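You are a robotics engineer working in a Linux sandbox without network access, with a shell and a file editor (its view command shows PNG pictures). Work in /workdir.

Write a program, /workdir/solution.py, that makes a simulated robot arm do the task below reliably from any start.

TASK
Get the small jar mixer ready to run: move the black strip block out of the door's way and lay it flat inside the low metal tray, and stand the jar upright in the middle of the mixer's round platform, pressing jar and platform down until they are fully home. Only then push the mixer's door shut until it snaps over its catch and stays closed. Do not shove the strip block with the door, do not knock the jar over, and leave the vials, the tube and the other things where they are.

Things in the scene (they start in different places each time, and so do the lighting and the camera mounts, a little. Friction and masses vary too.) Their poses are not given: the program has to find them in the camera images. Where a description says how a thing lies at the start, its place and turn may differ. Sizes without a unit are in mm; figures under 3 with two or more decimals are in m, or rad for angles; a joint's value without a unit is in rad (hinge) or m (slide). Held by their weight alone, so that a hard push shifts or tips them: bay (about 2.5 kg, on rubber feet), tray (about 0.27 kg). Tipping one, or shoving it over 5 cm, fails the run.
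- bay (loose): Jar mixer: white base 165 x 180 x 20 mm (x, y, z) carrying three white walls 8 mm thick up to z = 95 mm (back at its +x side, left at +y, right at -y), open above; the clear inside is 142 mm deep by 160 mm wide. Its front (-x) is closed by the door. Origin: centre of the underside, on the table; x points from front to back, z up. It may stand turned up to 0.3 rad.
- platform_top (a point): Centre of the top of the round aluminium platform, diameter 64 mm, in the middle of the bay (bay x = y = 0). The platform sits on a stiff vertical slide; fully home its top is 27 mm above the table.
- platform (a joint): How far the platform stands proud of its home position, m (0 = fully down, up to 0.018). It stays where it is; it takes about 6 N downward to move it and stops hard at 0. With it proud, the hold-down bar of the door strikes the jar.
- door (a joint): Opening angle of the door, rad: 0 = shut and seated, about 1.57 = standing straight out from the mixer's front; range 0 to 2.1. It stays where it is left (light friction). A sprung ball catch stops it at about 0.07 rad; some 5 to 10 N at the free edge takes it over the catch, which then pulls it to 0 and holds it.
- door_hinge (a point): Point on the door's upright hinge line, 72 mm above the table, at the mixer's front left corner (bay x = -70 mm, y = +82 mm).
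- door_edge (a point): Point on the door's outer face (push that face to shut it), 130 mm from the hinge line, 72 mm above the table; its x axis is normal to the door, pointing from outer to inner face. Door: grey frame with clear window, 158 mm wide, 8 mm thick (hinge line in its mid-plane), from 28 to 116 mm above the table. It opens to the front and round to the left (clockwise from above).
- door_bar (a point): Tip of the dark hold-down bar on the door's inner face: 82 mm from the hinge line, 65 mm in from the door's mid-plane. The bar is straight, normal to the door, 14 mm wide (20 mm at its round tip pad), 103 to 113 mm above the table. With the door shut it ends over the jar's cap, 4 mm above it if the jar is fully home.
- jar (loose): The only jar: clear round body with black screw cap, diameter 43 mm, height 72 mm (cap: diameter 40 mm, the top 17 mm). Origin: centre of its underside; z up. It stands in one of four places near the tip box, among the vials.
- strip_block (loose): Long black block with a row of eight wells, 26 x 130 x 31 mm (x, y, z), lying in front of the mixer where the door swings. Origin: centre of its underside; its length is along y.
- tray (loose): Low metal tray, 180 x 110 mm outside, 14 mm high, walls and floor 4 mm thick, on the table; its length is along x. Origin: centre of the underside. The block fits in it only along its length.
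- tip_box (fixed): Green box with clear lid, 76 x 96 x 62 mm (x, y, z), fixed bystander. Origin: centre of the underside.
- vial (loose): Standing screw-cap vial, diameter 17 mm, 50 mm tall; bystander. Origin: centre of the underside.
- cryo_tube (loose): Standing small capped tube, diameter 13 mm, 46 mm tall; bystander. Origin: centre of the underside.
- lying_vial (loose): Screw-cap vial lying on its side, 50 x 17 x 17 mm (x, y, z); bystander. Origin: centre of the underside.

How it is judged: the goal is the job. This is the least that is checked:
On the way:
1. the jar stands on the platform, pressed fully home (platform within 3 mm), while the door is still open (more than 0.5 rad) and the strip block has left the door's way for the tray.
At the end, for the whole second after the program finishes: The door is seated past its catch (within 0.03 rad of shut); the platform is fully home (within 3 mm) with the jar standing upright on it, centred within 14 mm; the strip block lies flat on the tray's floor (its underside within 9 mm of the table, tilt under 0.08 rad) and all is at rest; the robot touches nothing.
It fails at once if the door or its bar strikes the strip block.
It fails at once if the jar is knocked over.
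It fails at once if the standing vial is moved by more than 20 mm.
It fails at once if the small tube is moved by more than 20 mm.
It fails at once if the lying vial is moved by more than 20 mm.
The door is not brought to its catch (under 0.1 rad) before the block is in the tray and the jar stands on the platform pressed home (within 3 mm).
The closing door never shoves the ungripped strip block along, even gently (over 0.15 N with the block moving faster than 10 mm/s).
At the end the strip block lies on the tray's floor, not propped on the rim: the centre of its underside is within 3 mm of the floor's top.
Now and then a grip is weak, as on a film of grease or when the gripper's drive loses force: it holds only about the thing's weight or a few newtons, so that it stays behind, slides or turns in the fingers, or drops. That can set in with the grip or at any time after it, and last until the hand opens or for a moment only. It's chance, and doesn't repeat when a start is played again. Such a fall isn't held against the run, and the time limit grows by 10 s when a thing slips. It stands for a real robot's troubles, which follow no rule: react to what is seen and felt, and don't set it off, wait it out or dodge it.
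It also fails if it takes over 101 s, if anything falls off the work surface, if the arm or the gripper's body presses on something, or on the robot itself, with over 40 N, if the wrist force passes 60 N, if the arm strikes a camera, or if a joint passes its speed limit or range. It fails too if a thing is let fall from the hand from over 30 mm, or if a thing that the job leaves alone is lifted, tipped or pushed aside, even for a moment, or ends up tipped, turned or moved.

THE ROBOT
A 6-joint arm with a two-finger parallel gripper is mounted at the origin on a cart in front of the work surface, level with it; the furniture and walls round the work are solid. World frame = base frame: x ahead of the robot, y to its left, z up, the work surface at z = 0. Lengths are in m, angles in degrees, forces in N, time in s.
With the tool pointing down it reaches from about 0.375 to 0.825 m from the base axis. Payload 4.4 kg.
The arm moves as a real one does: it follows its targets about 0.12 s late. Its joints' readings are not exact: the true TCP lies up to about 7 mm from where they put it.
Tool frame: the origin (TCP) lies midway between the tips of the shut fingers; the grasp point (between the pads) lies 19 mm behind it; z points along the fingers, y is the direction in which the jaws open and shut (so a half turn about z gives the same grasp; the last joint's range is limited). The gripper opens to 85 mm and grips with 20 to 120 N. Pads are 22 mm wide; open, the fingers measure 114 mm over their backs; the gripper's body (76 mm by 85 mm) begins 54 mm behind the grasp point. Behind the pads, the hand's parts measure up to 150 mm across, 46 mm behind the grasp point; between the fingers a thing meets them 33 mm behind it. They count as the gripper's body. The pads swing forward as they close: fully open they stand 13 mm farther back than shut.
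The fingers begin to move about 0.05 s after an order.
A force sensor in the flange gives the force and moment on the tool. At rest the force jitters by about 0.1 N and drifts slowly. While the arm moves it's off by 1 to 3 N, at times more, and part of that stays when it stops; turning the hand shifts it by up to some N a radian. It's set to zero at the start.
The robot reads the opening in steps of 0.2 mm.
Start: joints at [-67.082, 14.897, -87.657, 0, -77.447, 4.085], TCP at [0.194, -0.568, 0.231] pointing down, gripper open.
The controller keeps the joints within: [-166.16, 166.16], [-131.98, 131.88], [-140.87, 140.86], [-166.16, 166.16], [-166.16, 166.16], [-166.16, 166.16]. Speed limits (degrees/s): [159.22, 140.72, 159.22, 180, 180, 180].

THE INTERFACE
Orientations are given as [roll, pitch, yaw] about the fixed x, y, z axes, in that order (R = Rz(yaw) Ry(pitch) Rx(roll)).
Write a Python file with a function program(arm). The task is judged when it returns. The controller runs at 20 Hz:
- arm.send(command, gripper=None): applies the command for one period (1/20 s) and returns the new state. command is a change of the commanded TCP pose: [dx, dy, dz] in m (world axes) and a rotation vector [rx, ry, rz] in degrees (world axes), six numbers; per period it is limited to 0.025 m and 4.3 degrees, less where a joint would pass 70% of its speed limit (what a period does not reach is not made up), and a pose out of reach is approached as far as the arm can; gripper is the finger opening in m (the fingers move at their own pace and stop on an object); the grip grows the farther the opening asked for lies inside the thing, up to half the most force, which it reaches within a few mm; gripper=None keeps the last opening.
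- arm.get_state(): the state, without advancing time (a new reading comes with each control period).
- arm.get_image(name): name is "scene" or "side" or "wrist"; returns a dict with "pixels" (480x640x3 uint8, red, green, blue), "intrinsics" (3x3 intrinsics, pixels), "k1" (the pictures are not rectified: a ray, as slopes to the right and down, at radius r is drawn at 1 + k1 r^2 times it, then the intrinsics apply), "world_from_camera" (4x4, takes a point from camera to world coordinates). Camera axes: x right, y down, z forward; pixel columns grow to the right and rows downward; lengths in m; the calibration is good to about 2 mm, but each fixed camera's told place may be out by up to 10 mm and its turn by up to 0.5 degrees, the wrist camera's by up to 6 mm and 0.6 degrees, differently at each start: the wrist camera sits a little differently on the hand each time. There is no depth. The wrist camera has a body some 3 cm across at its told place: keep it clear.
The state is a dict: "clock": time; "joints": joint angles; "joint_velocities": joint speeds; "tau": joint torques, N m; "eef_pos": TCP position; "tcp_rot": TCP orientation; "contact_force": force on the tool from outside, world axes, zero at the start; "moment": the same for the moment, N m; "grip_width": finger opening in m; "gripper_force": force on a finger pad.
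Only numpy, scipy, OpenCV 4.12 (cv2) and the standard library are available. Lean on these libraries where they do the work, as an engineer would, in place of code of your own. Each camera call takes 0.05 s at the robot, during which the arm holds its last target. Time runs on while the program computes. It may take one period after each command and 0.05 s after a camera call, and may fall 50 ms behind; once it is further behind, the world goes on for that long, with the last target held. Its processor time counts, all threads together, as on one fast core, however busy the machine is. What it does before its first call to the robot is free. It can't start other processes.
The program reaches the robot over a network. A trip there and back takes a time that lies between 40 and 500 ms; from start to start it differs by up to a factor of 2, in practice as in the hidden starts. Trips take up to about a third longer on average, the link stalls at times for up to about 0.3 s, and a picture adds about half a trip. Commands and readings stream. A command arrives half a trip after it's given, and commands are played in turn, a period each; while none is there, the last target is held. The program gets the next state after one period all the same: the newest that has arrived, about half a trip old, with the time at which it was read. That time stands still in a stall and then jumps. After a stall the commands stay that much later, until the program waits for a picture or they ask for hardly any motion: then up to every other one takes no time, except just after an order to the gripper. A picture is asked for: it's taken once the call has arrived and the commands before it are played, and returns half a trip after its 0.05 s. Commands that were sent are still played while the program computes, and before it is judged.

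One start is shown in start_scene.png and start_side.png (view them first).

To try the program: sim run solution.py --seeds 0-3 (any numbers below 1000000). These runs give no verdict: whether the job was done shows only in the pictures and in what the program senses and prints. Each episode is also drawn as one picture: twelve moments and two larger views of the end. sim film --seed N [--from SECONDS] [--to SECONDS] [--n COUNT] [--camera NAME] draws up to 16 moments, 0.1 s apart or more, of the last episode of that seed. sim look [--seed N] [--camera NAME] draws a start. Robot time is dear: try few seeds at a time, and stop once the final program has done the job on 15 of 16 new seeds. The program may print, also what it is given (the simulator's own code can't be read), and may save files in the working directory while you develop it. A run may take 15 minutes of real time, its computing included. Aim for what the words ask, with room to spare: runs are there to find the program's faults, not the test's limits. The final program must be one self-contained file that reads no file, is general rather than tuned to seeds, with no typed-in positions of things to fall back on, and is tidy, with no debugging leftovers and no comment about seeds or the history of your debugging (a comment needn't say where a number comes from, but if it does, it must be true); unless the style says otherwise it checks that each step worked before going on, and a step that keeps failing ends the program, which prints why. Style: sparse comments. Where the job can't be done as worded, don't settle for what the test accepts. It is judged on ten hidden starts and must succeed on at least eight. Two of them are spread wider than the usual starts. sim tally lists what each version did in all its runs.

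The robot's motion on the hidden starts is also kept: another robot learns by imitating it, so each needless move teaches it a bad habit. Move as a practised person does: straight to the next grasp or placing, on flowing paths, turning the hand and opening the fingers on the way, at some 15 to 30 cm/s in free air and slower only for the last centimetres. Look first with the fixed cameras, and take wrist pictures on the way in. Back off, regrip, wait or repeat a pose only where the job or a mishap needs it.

View /workdir/start_scene.png

View /workdir/start_side.png

```bash
cd /workdir; ls -la; sim --help; sim run --help; sim look --help; sim film --help; nproc; python3 -c "import sys,scipy,numpy;print(sys.version,scipy.__version__,numpy.__version__)"; pip list 2>/dev/null
```

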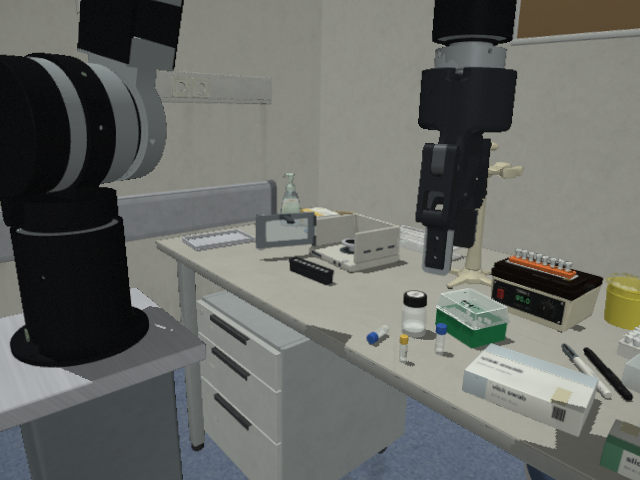

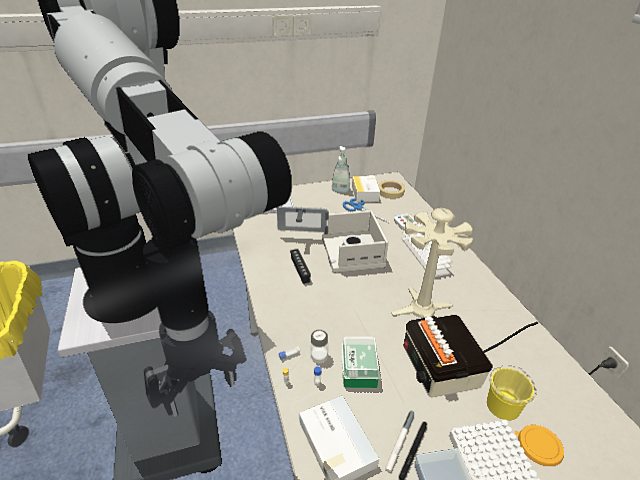

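```text
total 796
drwxr-xr-x  3 agent agent   4096 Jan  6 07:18 .
drwxr-xr-x 23 root  root    4096 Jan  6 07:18 ..
drwxr-xr-x  2 agent agent   4096 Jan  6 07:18 pics
-rw-r--r--  1 agent agent 380672 Jan  1  1970 start_scene.png
-rw-r--r--  1 agent agent 421242 Jan  1  1970 start_side.png
usage: sim [-h] {run,look,film,tally} ...

positional arguments:
  {run,look,film,tally}

options:
  -h, --help            show this help message and exit
usage: sim run [-h] [--seeds SEEDS] [--film] program

positional arguments:
  program

options:
  -h, --help     show this help message and exit
  --seeds SEEDS
  --film
usage: sim look [-h] [--seed SEED] [--camera CAMERA]

options:
  -h, --help       show this help message and exit
  --seed SEED
  --camera CAMERA
usage: sim film [-h] [--seed SEED] [--from START] [--to STOP] [--n N]
                [--camera CAMERA]

options:
  -h, --help       show this help message and exit
  --seed SEED
  --from START
  --to STOP
  --n N
  --camera CAMERA
4
3.13.15 (main, Aug  5 2026, 12:25:43) [GCC 15.3.0] 1.16.1 2.3.5
```

```bash
cd /workdir; for s in 0 1 2 3; do sim look --seed $s; done; sim look --seed 0 --camera wrist; ls pics
cat > probe.py <<'E'
import numpy as np, pickle, time
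def program(arm):
    s=arm.get_state(); print(s)
    d={}
    for n in ("scene","side","wrist"):
        d[n]=arm.get_image(n); print(n,{k:v for k,v in d[n].items() if k!='pixels'}, arm.get_state()['clock'])
    pickle.dump(d,open('p0.pkl','wb'))
E
sim run probe.py --seeds 0
```

```text
picture: /workdir/pics/look_1.png
picture: /workdir/pics/look_2.png
picture: /workdir/pics/look_3.png
picture: /workdir/pics/look_4.png
picture: /workdir/pics/look_5.png
look_1.png
look_2.png
look_3.png
look_4.png
look_5.png
seed 0: ran (2.07 s)
  peaks (forces smoothed over 0.04 s; joint_speed as a share of its limit): {'wrist_N': 0.05, 'joint_speed': 0.0}
  printed:
    {'clock': 0.0, 'joints': array([-6.70819669e+01,  1.49256962e+01, -8.76880911e+01,  4.45728146e-03,
           -7.74467105e+01,  4.08501407e+00]), 'joint_velocities': array([ 0.01076366, -0.00875621, -0.0412308 , -0.00767243, -0.00059169,
           -0.00985939]), 'tau': array([-1.02509440e-03, -5.60116465e+01,  3.60070807e+01, -1.32114948e+00,
           -2.63232637e-04,  3.60281521e-03]), 'eef_pos': array([ 0.1936268 , -0.56755743,  0.23072485]), 'tcp_rot': array([-1.79999965e+02,  6.06540083e-02, -7.11622224e+01]), 'contact_force': array([0., 0., 0.]), 'moment': array([-4.93706146e-05, -6.94660320e-04,  4.20207252e-04]), 'gripper_force': 0.0, 'grip_width': 0.08537700000000001}
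    scene {'intrinsics': array([[455.27982935,   0.        , 315.06998951],
           [  0.        , 455.27982935, 236.00288924],
           [  0.        ,   0.        ,   1.        ]]), 'k1': -0.047941889527805905, 'world_from_camera': array([[ 0.74086598, -0.19095444,  0.64393634, -0.16788623],
           [-0.67077556, -0.16137004,  0.72389216, -0.79739564],
           [-0.03431839, -0.96824383, -0.24764114,  0.35982289],
           [ 0.        ,  0.        ,  0.        ,  1.        ]])} 0.1833
    side {'intrinsics': array([[449.02592089,   0.        , 317.34026666],
           [  0.        , 449.02592089, 239.01565979],
           [  0.        ,   0.        ,   1.        ]]), 'k1': 0.024724390263503447, 'world_from_camera': array([[ 0.94814486, -0.20415632,  0.24360114,  0.20672731],
           [-0.31702899, -0.5528014 ,  0.77065118, -1.02086392],
           [-0.02267026, -0.80791758, -0.58885928,  0.86067896],
           [ 0.        ,  0.        ,  0.        ,  1.        ]])} 0.45
    wrist {'intrinsics': array([[361.42595326,   0.        , 320.31613188],
           [  0.        , 361.42595326, 242.05674219],
           [  0.        ,   0.        ,   1.        ]]), 'k1': -0.02008539086911932, 'world_from_camera': array([[-9.46363184e-01, -3.09254683e-01, -9.35856012e-02,
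             2.06088977e-01],
           [-3.23104532e-01,  9.05409934e-01,  2.75383938e-01,
            -6.42616474e-01],
           [-4.30439263e-04,  2.90851152e-01, -9.56768218e-01,
             3.73343406e-01],
           [ 0.00000000e+00,  0.00000000e+00,  0.00000000e+00,
             1.00000000e+00]])} 0.6833
1 run
```

View /workdir/pics/look_1.png

View /workdir/pics/look_2.png

View /workdir/pics/look_5.png

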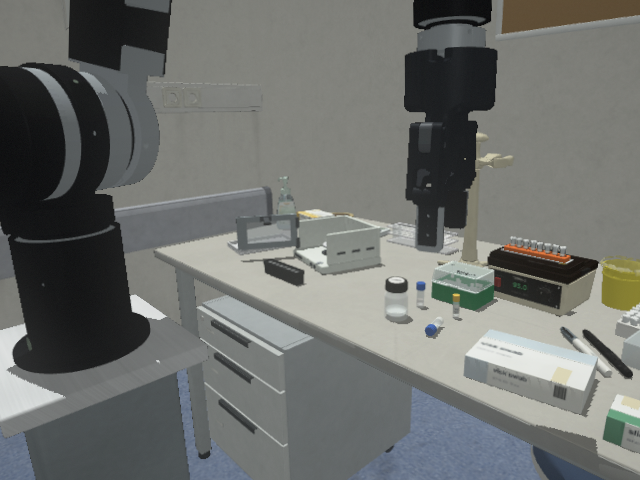

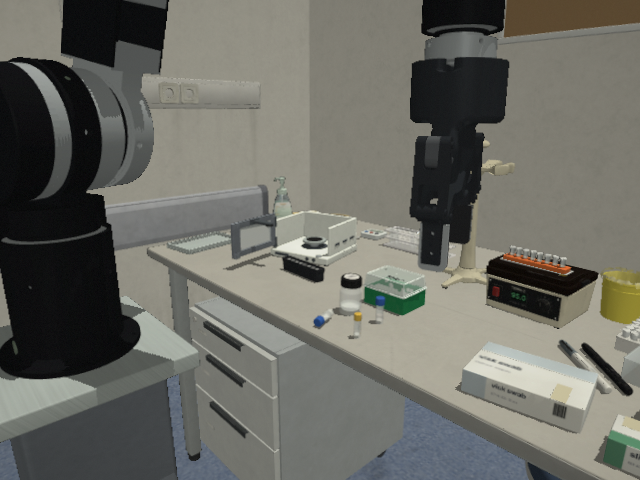

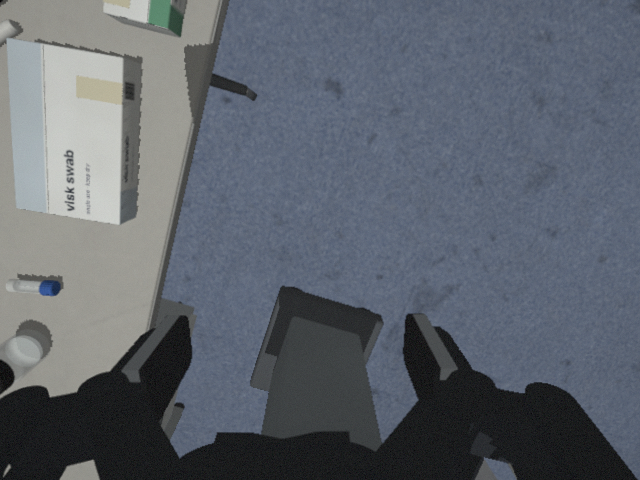

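```bash
cd /workdir; cat > g.py <<'E'
import numpy as np,pickle,cv2
d=pickle.load(open('p0.pkl','rb'))
def bp(im,u,v,z):
    K=im['intrinsics'];T=im['world_from_camera']
    p=cv2.undistortPoints(np.array([[[u,v]]],float),K,np.array([im['k1'],0,0,0]))[0,0]
    r=T[:3,:3]@[p[0],p[1],1];return (T[:3,3]+r*(z-T[2,3])/r[2]).round(3)
for n,u,v,z in [('block',284,272,.015),('jar',396,282,.072),('bayFR',328,272,0),('bayBR',381,263,0),('tray',235,246,0),('tip',463,272,.06),('stand',468,262,0),('corner',155,251,0),('bottle',285,215,0.03)]:
    print(n,bp(d['scene'],u,v,z))
cv2.imwrite('a.png',np.hstack([cv2.resize(d['scene']['pixels'][170:350,140:500,::-1],None,fx=3,fy=3,interpolation=cv2.INTER_CUBIC),cv2.resize(d['side']['pixels'][160:430,200:480,::-1],None,fx=2,fy=2,interpolation=cv2.INTER_CUBIC)]))
E
python3 g.py; python3 -c "
import cv2,numpy as np
cv2.imwrite('b.png',np.hstack([cv2.imread('pics/look_3.png'),cv2.imread('pics/look_4.png')]))"
```

View /workdir/a.png

View /workdir/b.png

```text
block [0.452 0.013 0.015]
jar [ 0.451 -0.316  0.072]
bayFR [ 0.551 -0.032  0.   ]
bayBR [ 0.691 -0.081  0.   ]
tray [0.529 0.35  0.   ]
tip [ 0.61  -0.358  0.06 ]
stand [ 0.842 -0.24   0.   ]
corner [0.337 0.488 0.   ]
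bottle [0.824 0.477 0.03 ]
```

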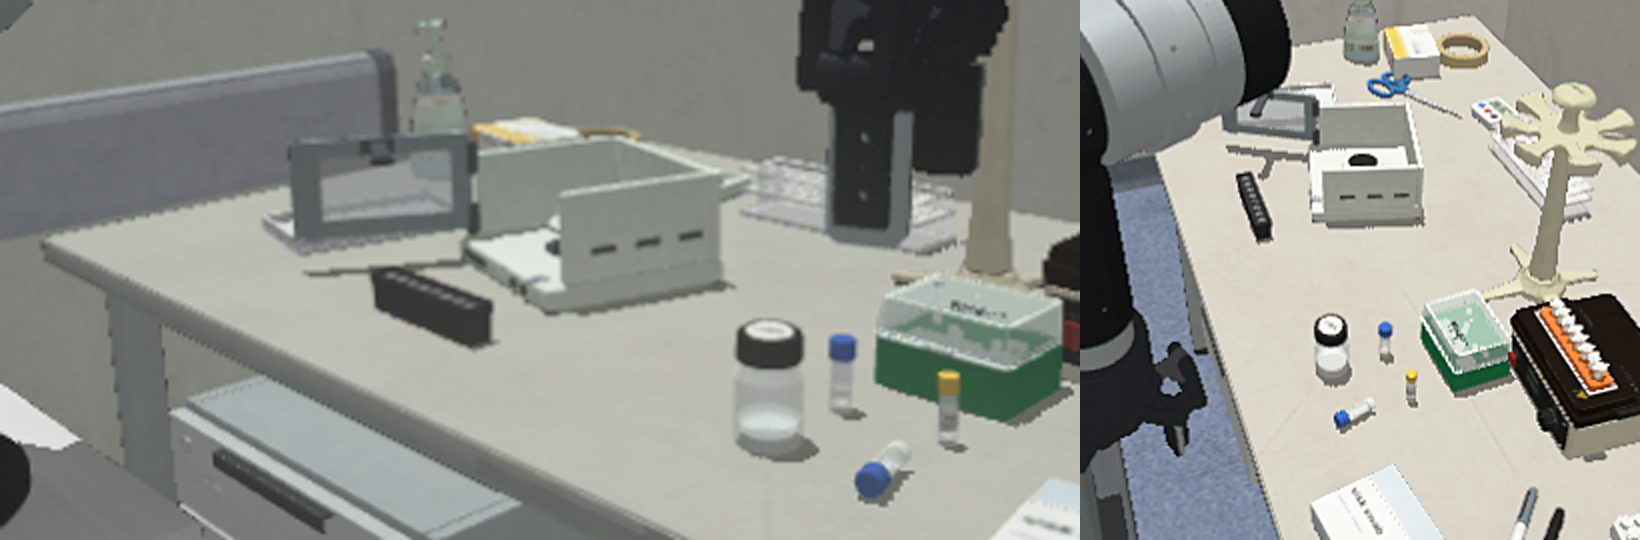

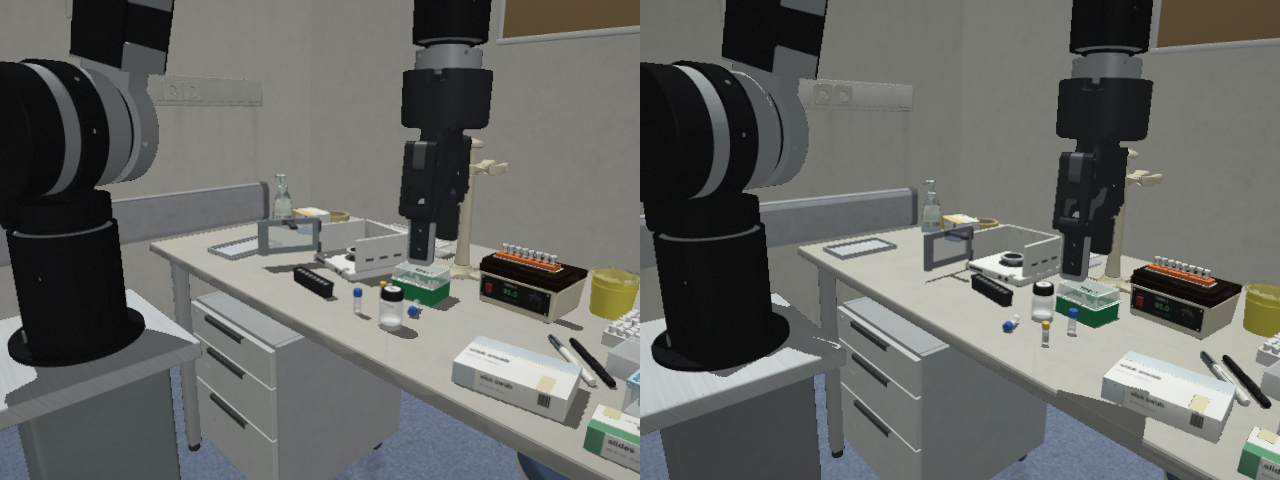

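```bash
cd /workdir; mkdir -p data; cat > survey.py <<'E'
import numpy as np, pickle, time, os
from scipy.spatial.transform import Rotation as Ro
def program(arm):
    s=arm.get_state()
    p=np.array(s['eef_pos']); R=Ro.from_euler('xyz',s['tcp_rot'],degrees=True)
    out=[]
    def snap(n):
        im=arm.get_image(n); im['name']=n; im['state']=arm.get_state(); out.append(im)
    def go(q,yaw,T):
        nonlocal p,R
        R1=Ro.from_euler('xyz',[180,0,yaw],degrees=True); rv=(R1*R.inv()).as_rotvec(degrees=True); d=np.array(q)-p
        n=int(T*20); t=np.linspace(0,1,n+1); w=np.diff(t**3*(10-15*t+6*t*t))
        for a in w: s=arm.send(np.r_[a*d,a*rv])
        for i in range(10): s=arm.send(np.zeros(6))
        p=np.array(q);R=R1
        print(q,s['eef_pos'].round(4),s['tcp_rot'].round(2),s['joints'].round(0),s['contact_force'].round(2),s['clock'])
    snap('scene');snap('side')
    go([.47,-.3,.25],-15,2.2);snap('wrist')
    go([.55,0,.27],0,1.8);snap('wrist');snap('side')
    go([.52,.28,.24],0,1.6);snap('wrist')
    go([.46,0,.17],0,1.8);snap('wrist')
    tag=str(out[0]['intrinsics'][0,0])[:7]
    print(tag)
    pickle.dump(out,open('data/s%s.pkl'%tag,'wb'))
E
sim run survey.py --seeds 0-3; ls data
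```

```text
seed 0: ran (12.61 s)
  peaks (forces smoothed over 0.04 s; joint_speed as a share of its limit): {'wrist_N': 0.95, 'joint_speed': 0.22}
  printed:
    [0.47, -0.3, 0.25] [ 0.4695 -0.3007  0.2497] [-1.7999e+02  1.0000e-02 -1.5050e+01] [-28.   8. -94.   0. -79. -13.] [-5.94 -2.17 -0.4 ] 3.1417
    [0.55, 0, 0.27] [ 0.5495 -0.0007  0.2699] [-1.8e+02  2.0e-02 -4.0e-02] [  4.   6. -93.   0. -81.   4.] [-7.39 -3.65 -0.08] 5.725
    [0.52, 0.28, 0.24] [0.5197 0.2793 0.2403] [-1.8e+02  1.0e-02 -5.0e-02] [ 32.  13. -89.   0. -78.  32.] [-7.38 -3.16  0.24] 8.3167
    [0.46, 0, 0.17] [4.605e-01 3.000e-04 1.712e-01] [-1.7998e+02 -1.3000e-01  6.0000e-02] [   5.   -3. -114.    0.  -69.    5.] [-7.32 -2.79  0.37] 10.9667
    455.279
seed 1: ran (12.43 s)
  peaks (forces smoothed over 0.04 s; joint_speed as a share of its limit): {'wrist_N': 0.96, 'joint_speed': 0.22}
  printed:
    [0.47, -0.3, 0.25] [ 0.4696 -0.3007  0.2499] [-180.     -0.    -15.06] [-28.   8. -93.   0. -79. -13.] [1.55 4.25 0.01] 3.0833
    [0.55, 0, 0.27] [ 0.5495 -0.0007  0.2698] [-1.8e+02  3.0e-02 -4.0e-02] [  4.   6. -93.   0. -81.   4.] [1.57 5.05 0.35] 5.6417
    [0.52, 0.28, 0.24] [0.5197 0.2792 0.2403] [ 1.8e+02  1.0e-02 -5.0e-02] [ 32.  13. -89.   0. -78.  32.] [2.12 5.1  0.29] 8.2167
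    [0.46, 0, 0.17] [4.607e-01 3.000e-04 1.717e-01] [-1.7998e+02 -2.0000e-01  5.0000e-02] [   5.   -3. -114.    0.  -69.    5.] [2.2 6.1 0.1] 10.8167
    455.279
seed 2: ran (12.2 s)
  peaks (forces smoothed over 0.04 s; joint_speed as a share of its limit): {'wrist_N': 1.62, 'joint_speed': 0.22}
  printed:
    [0.47, -0.3, 0.25] [ 0.4696 -0.3007  0.2499] [-180.      0.    -15.05] [-28.   8. -93.   0. -79. -13.] [0.26 0.93 0.09] 3.1167
    [0.55, 0, 0.27] [ 5.501e-01 -1.000e-04  2.701e-01] [-1.7999e+02 -1.0000e-02  2.0000e-02] [  4.   6. -93.   0. -81.   4.] [-0.86  1.53  0.46] 5.6167
    [0.52, 0.28, 0.24] [0.5196 0.2793 0.2402] [ 1.8e+02  1.0e-02 -4.0e-02] [ 32.  13. -89.   0. -78.  32.] [-0.17  1.55  0.35] 8.125
    [0.46, 0, 0.17] [ 0.4603 -0.      0.171 ] [-1.7999e+02 -1.1000e-01  2.0000e-02] [   5.   -3. -114.    0.  -69.    5.] [-0.57  1.6  -0.44] 10.6333
    455.279
seed 3: ran (12.6 s)
  peaks (forces smoothed over 0.04 s; joint_speed as a share of its limit): {'wrist_N': 1.02, 'joint_speed': 0.22}
  printed:
    [0.47, -0.3, 0.25] [ 0.4695 -0.3007  0.2497] [-1.7999e+02  1.0000e-02 -1.5050e+01] [-28.   8. -94.   0. -79. -13.] [-1.3  -0.34 -0.56] 3.125
    [0.55, 0, 0.27] [ 0.5495 -0.0007  0.2698] [-1.8e+02  2.0e-02 -4.0e-02] [  4.   6. -93.   0. -81.   4.] [-1.13 -0.83 -0.42] 5.725
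    [0.52, 0.28, 0.24] [0.5195 0.2794 0.2398] [ 1.7997e+02  5.0000e-02 -3.0000e-02] [ 32.  13. -89.   0. -78.  32.] [-1.63 -0.77 -0.87] 8.3333
    [0.46, 0, 0.17] [4.608e-01 3.000e-04 1.717e-01] [-1.7998e+02 -2.0000e-01  5.0000e-02] [   5.   -3. -114.    0.  -69.    5.] [-1.43 -0.04 -0.94] 10.875
    455.279
seed 0 drawn, picture: /workdir/pics/film_5_0.png
seed 1 drawn, picture: /workdir/pics/film_5_1.png
seed 2 drawn, picture: /workdir/pics/film_5_2.png
seed 3 drawn, picture: /workdir/pics/film_5_3.png
4 run
s455.279.pkl
```

```bash
cd /workdir; mv data/s455.279.pkl data/s3.pkl; sed -i "s/tag=str.*/tag='%d'%abs(out[0]['world_from_camera'][0,3]*1e6)/" survey.py
cat > show.py <<'E'
import pickle,sys,cv2,numpy as np
d=pickle.load(open(sys.argv[1],'rb'))
idx=[int(a) for a in sys.argv[2:]] or range(1,7)
ims=[d[i]['pixels'][...,::-1] for i in idx]
while len(ims)%3: ims.append(ims[0]*0)
cv2.imwrite('a.png',np.vstack([np.hstack(ims[i:i+3]) for i in range(0,len(ims),3)]))
E
python3 show.py data/s3.pkl
```

View /workdir/a.png

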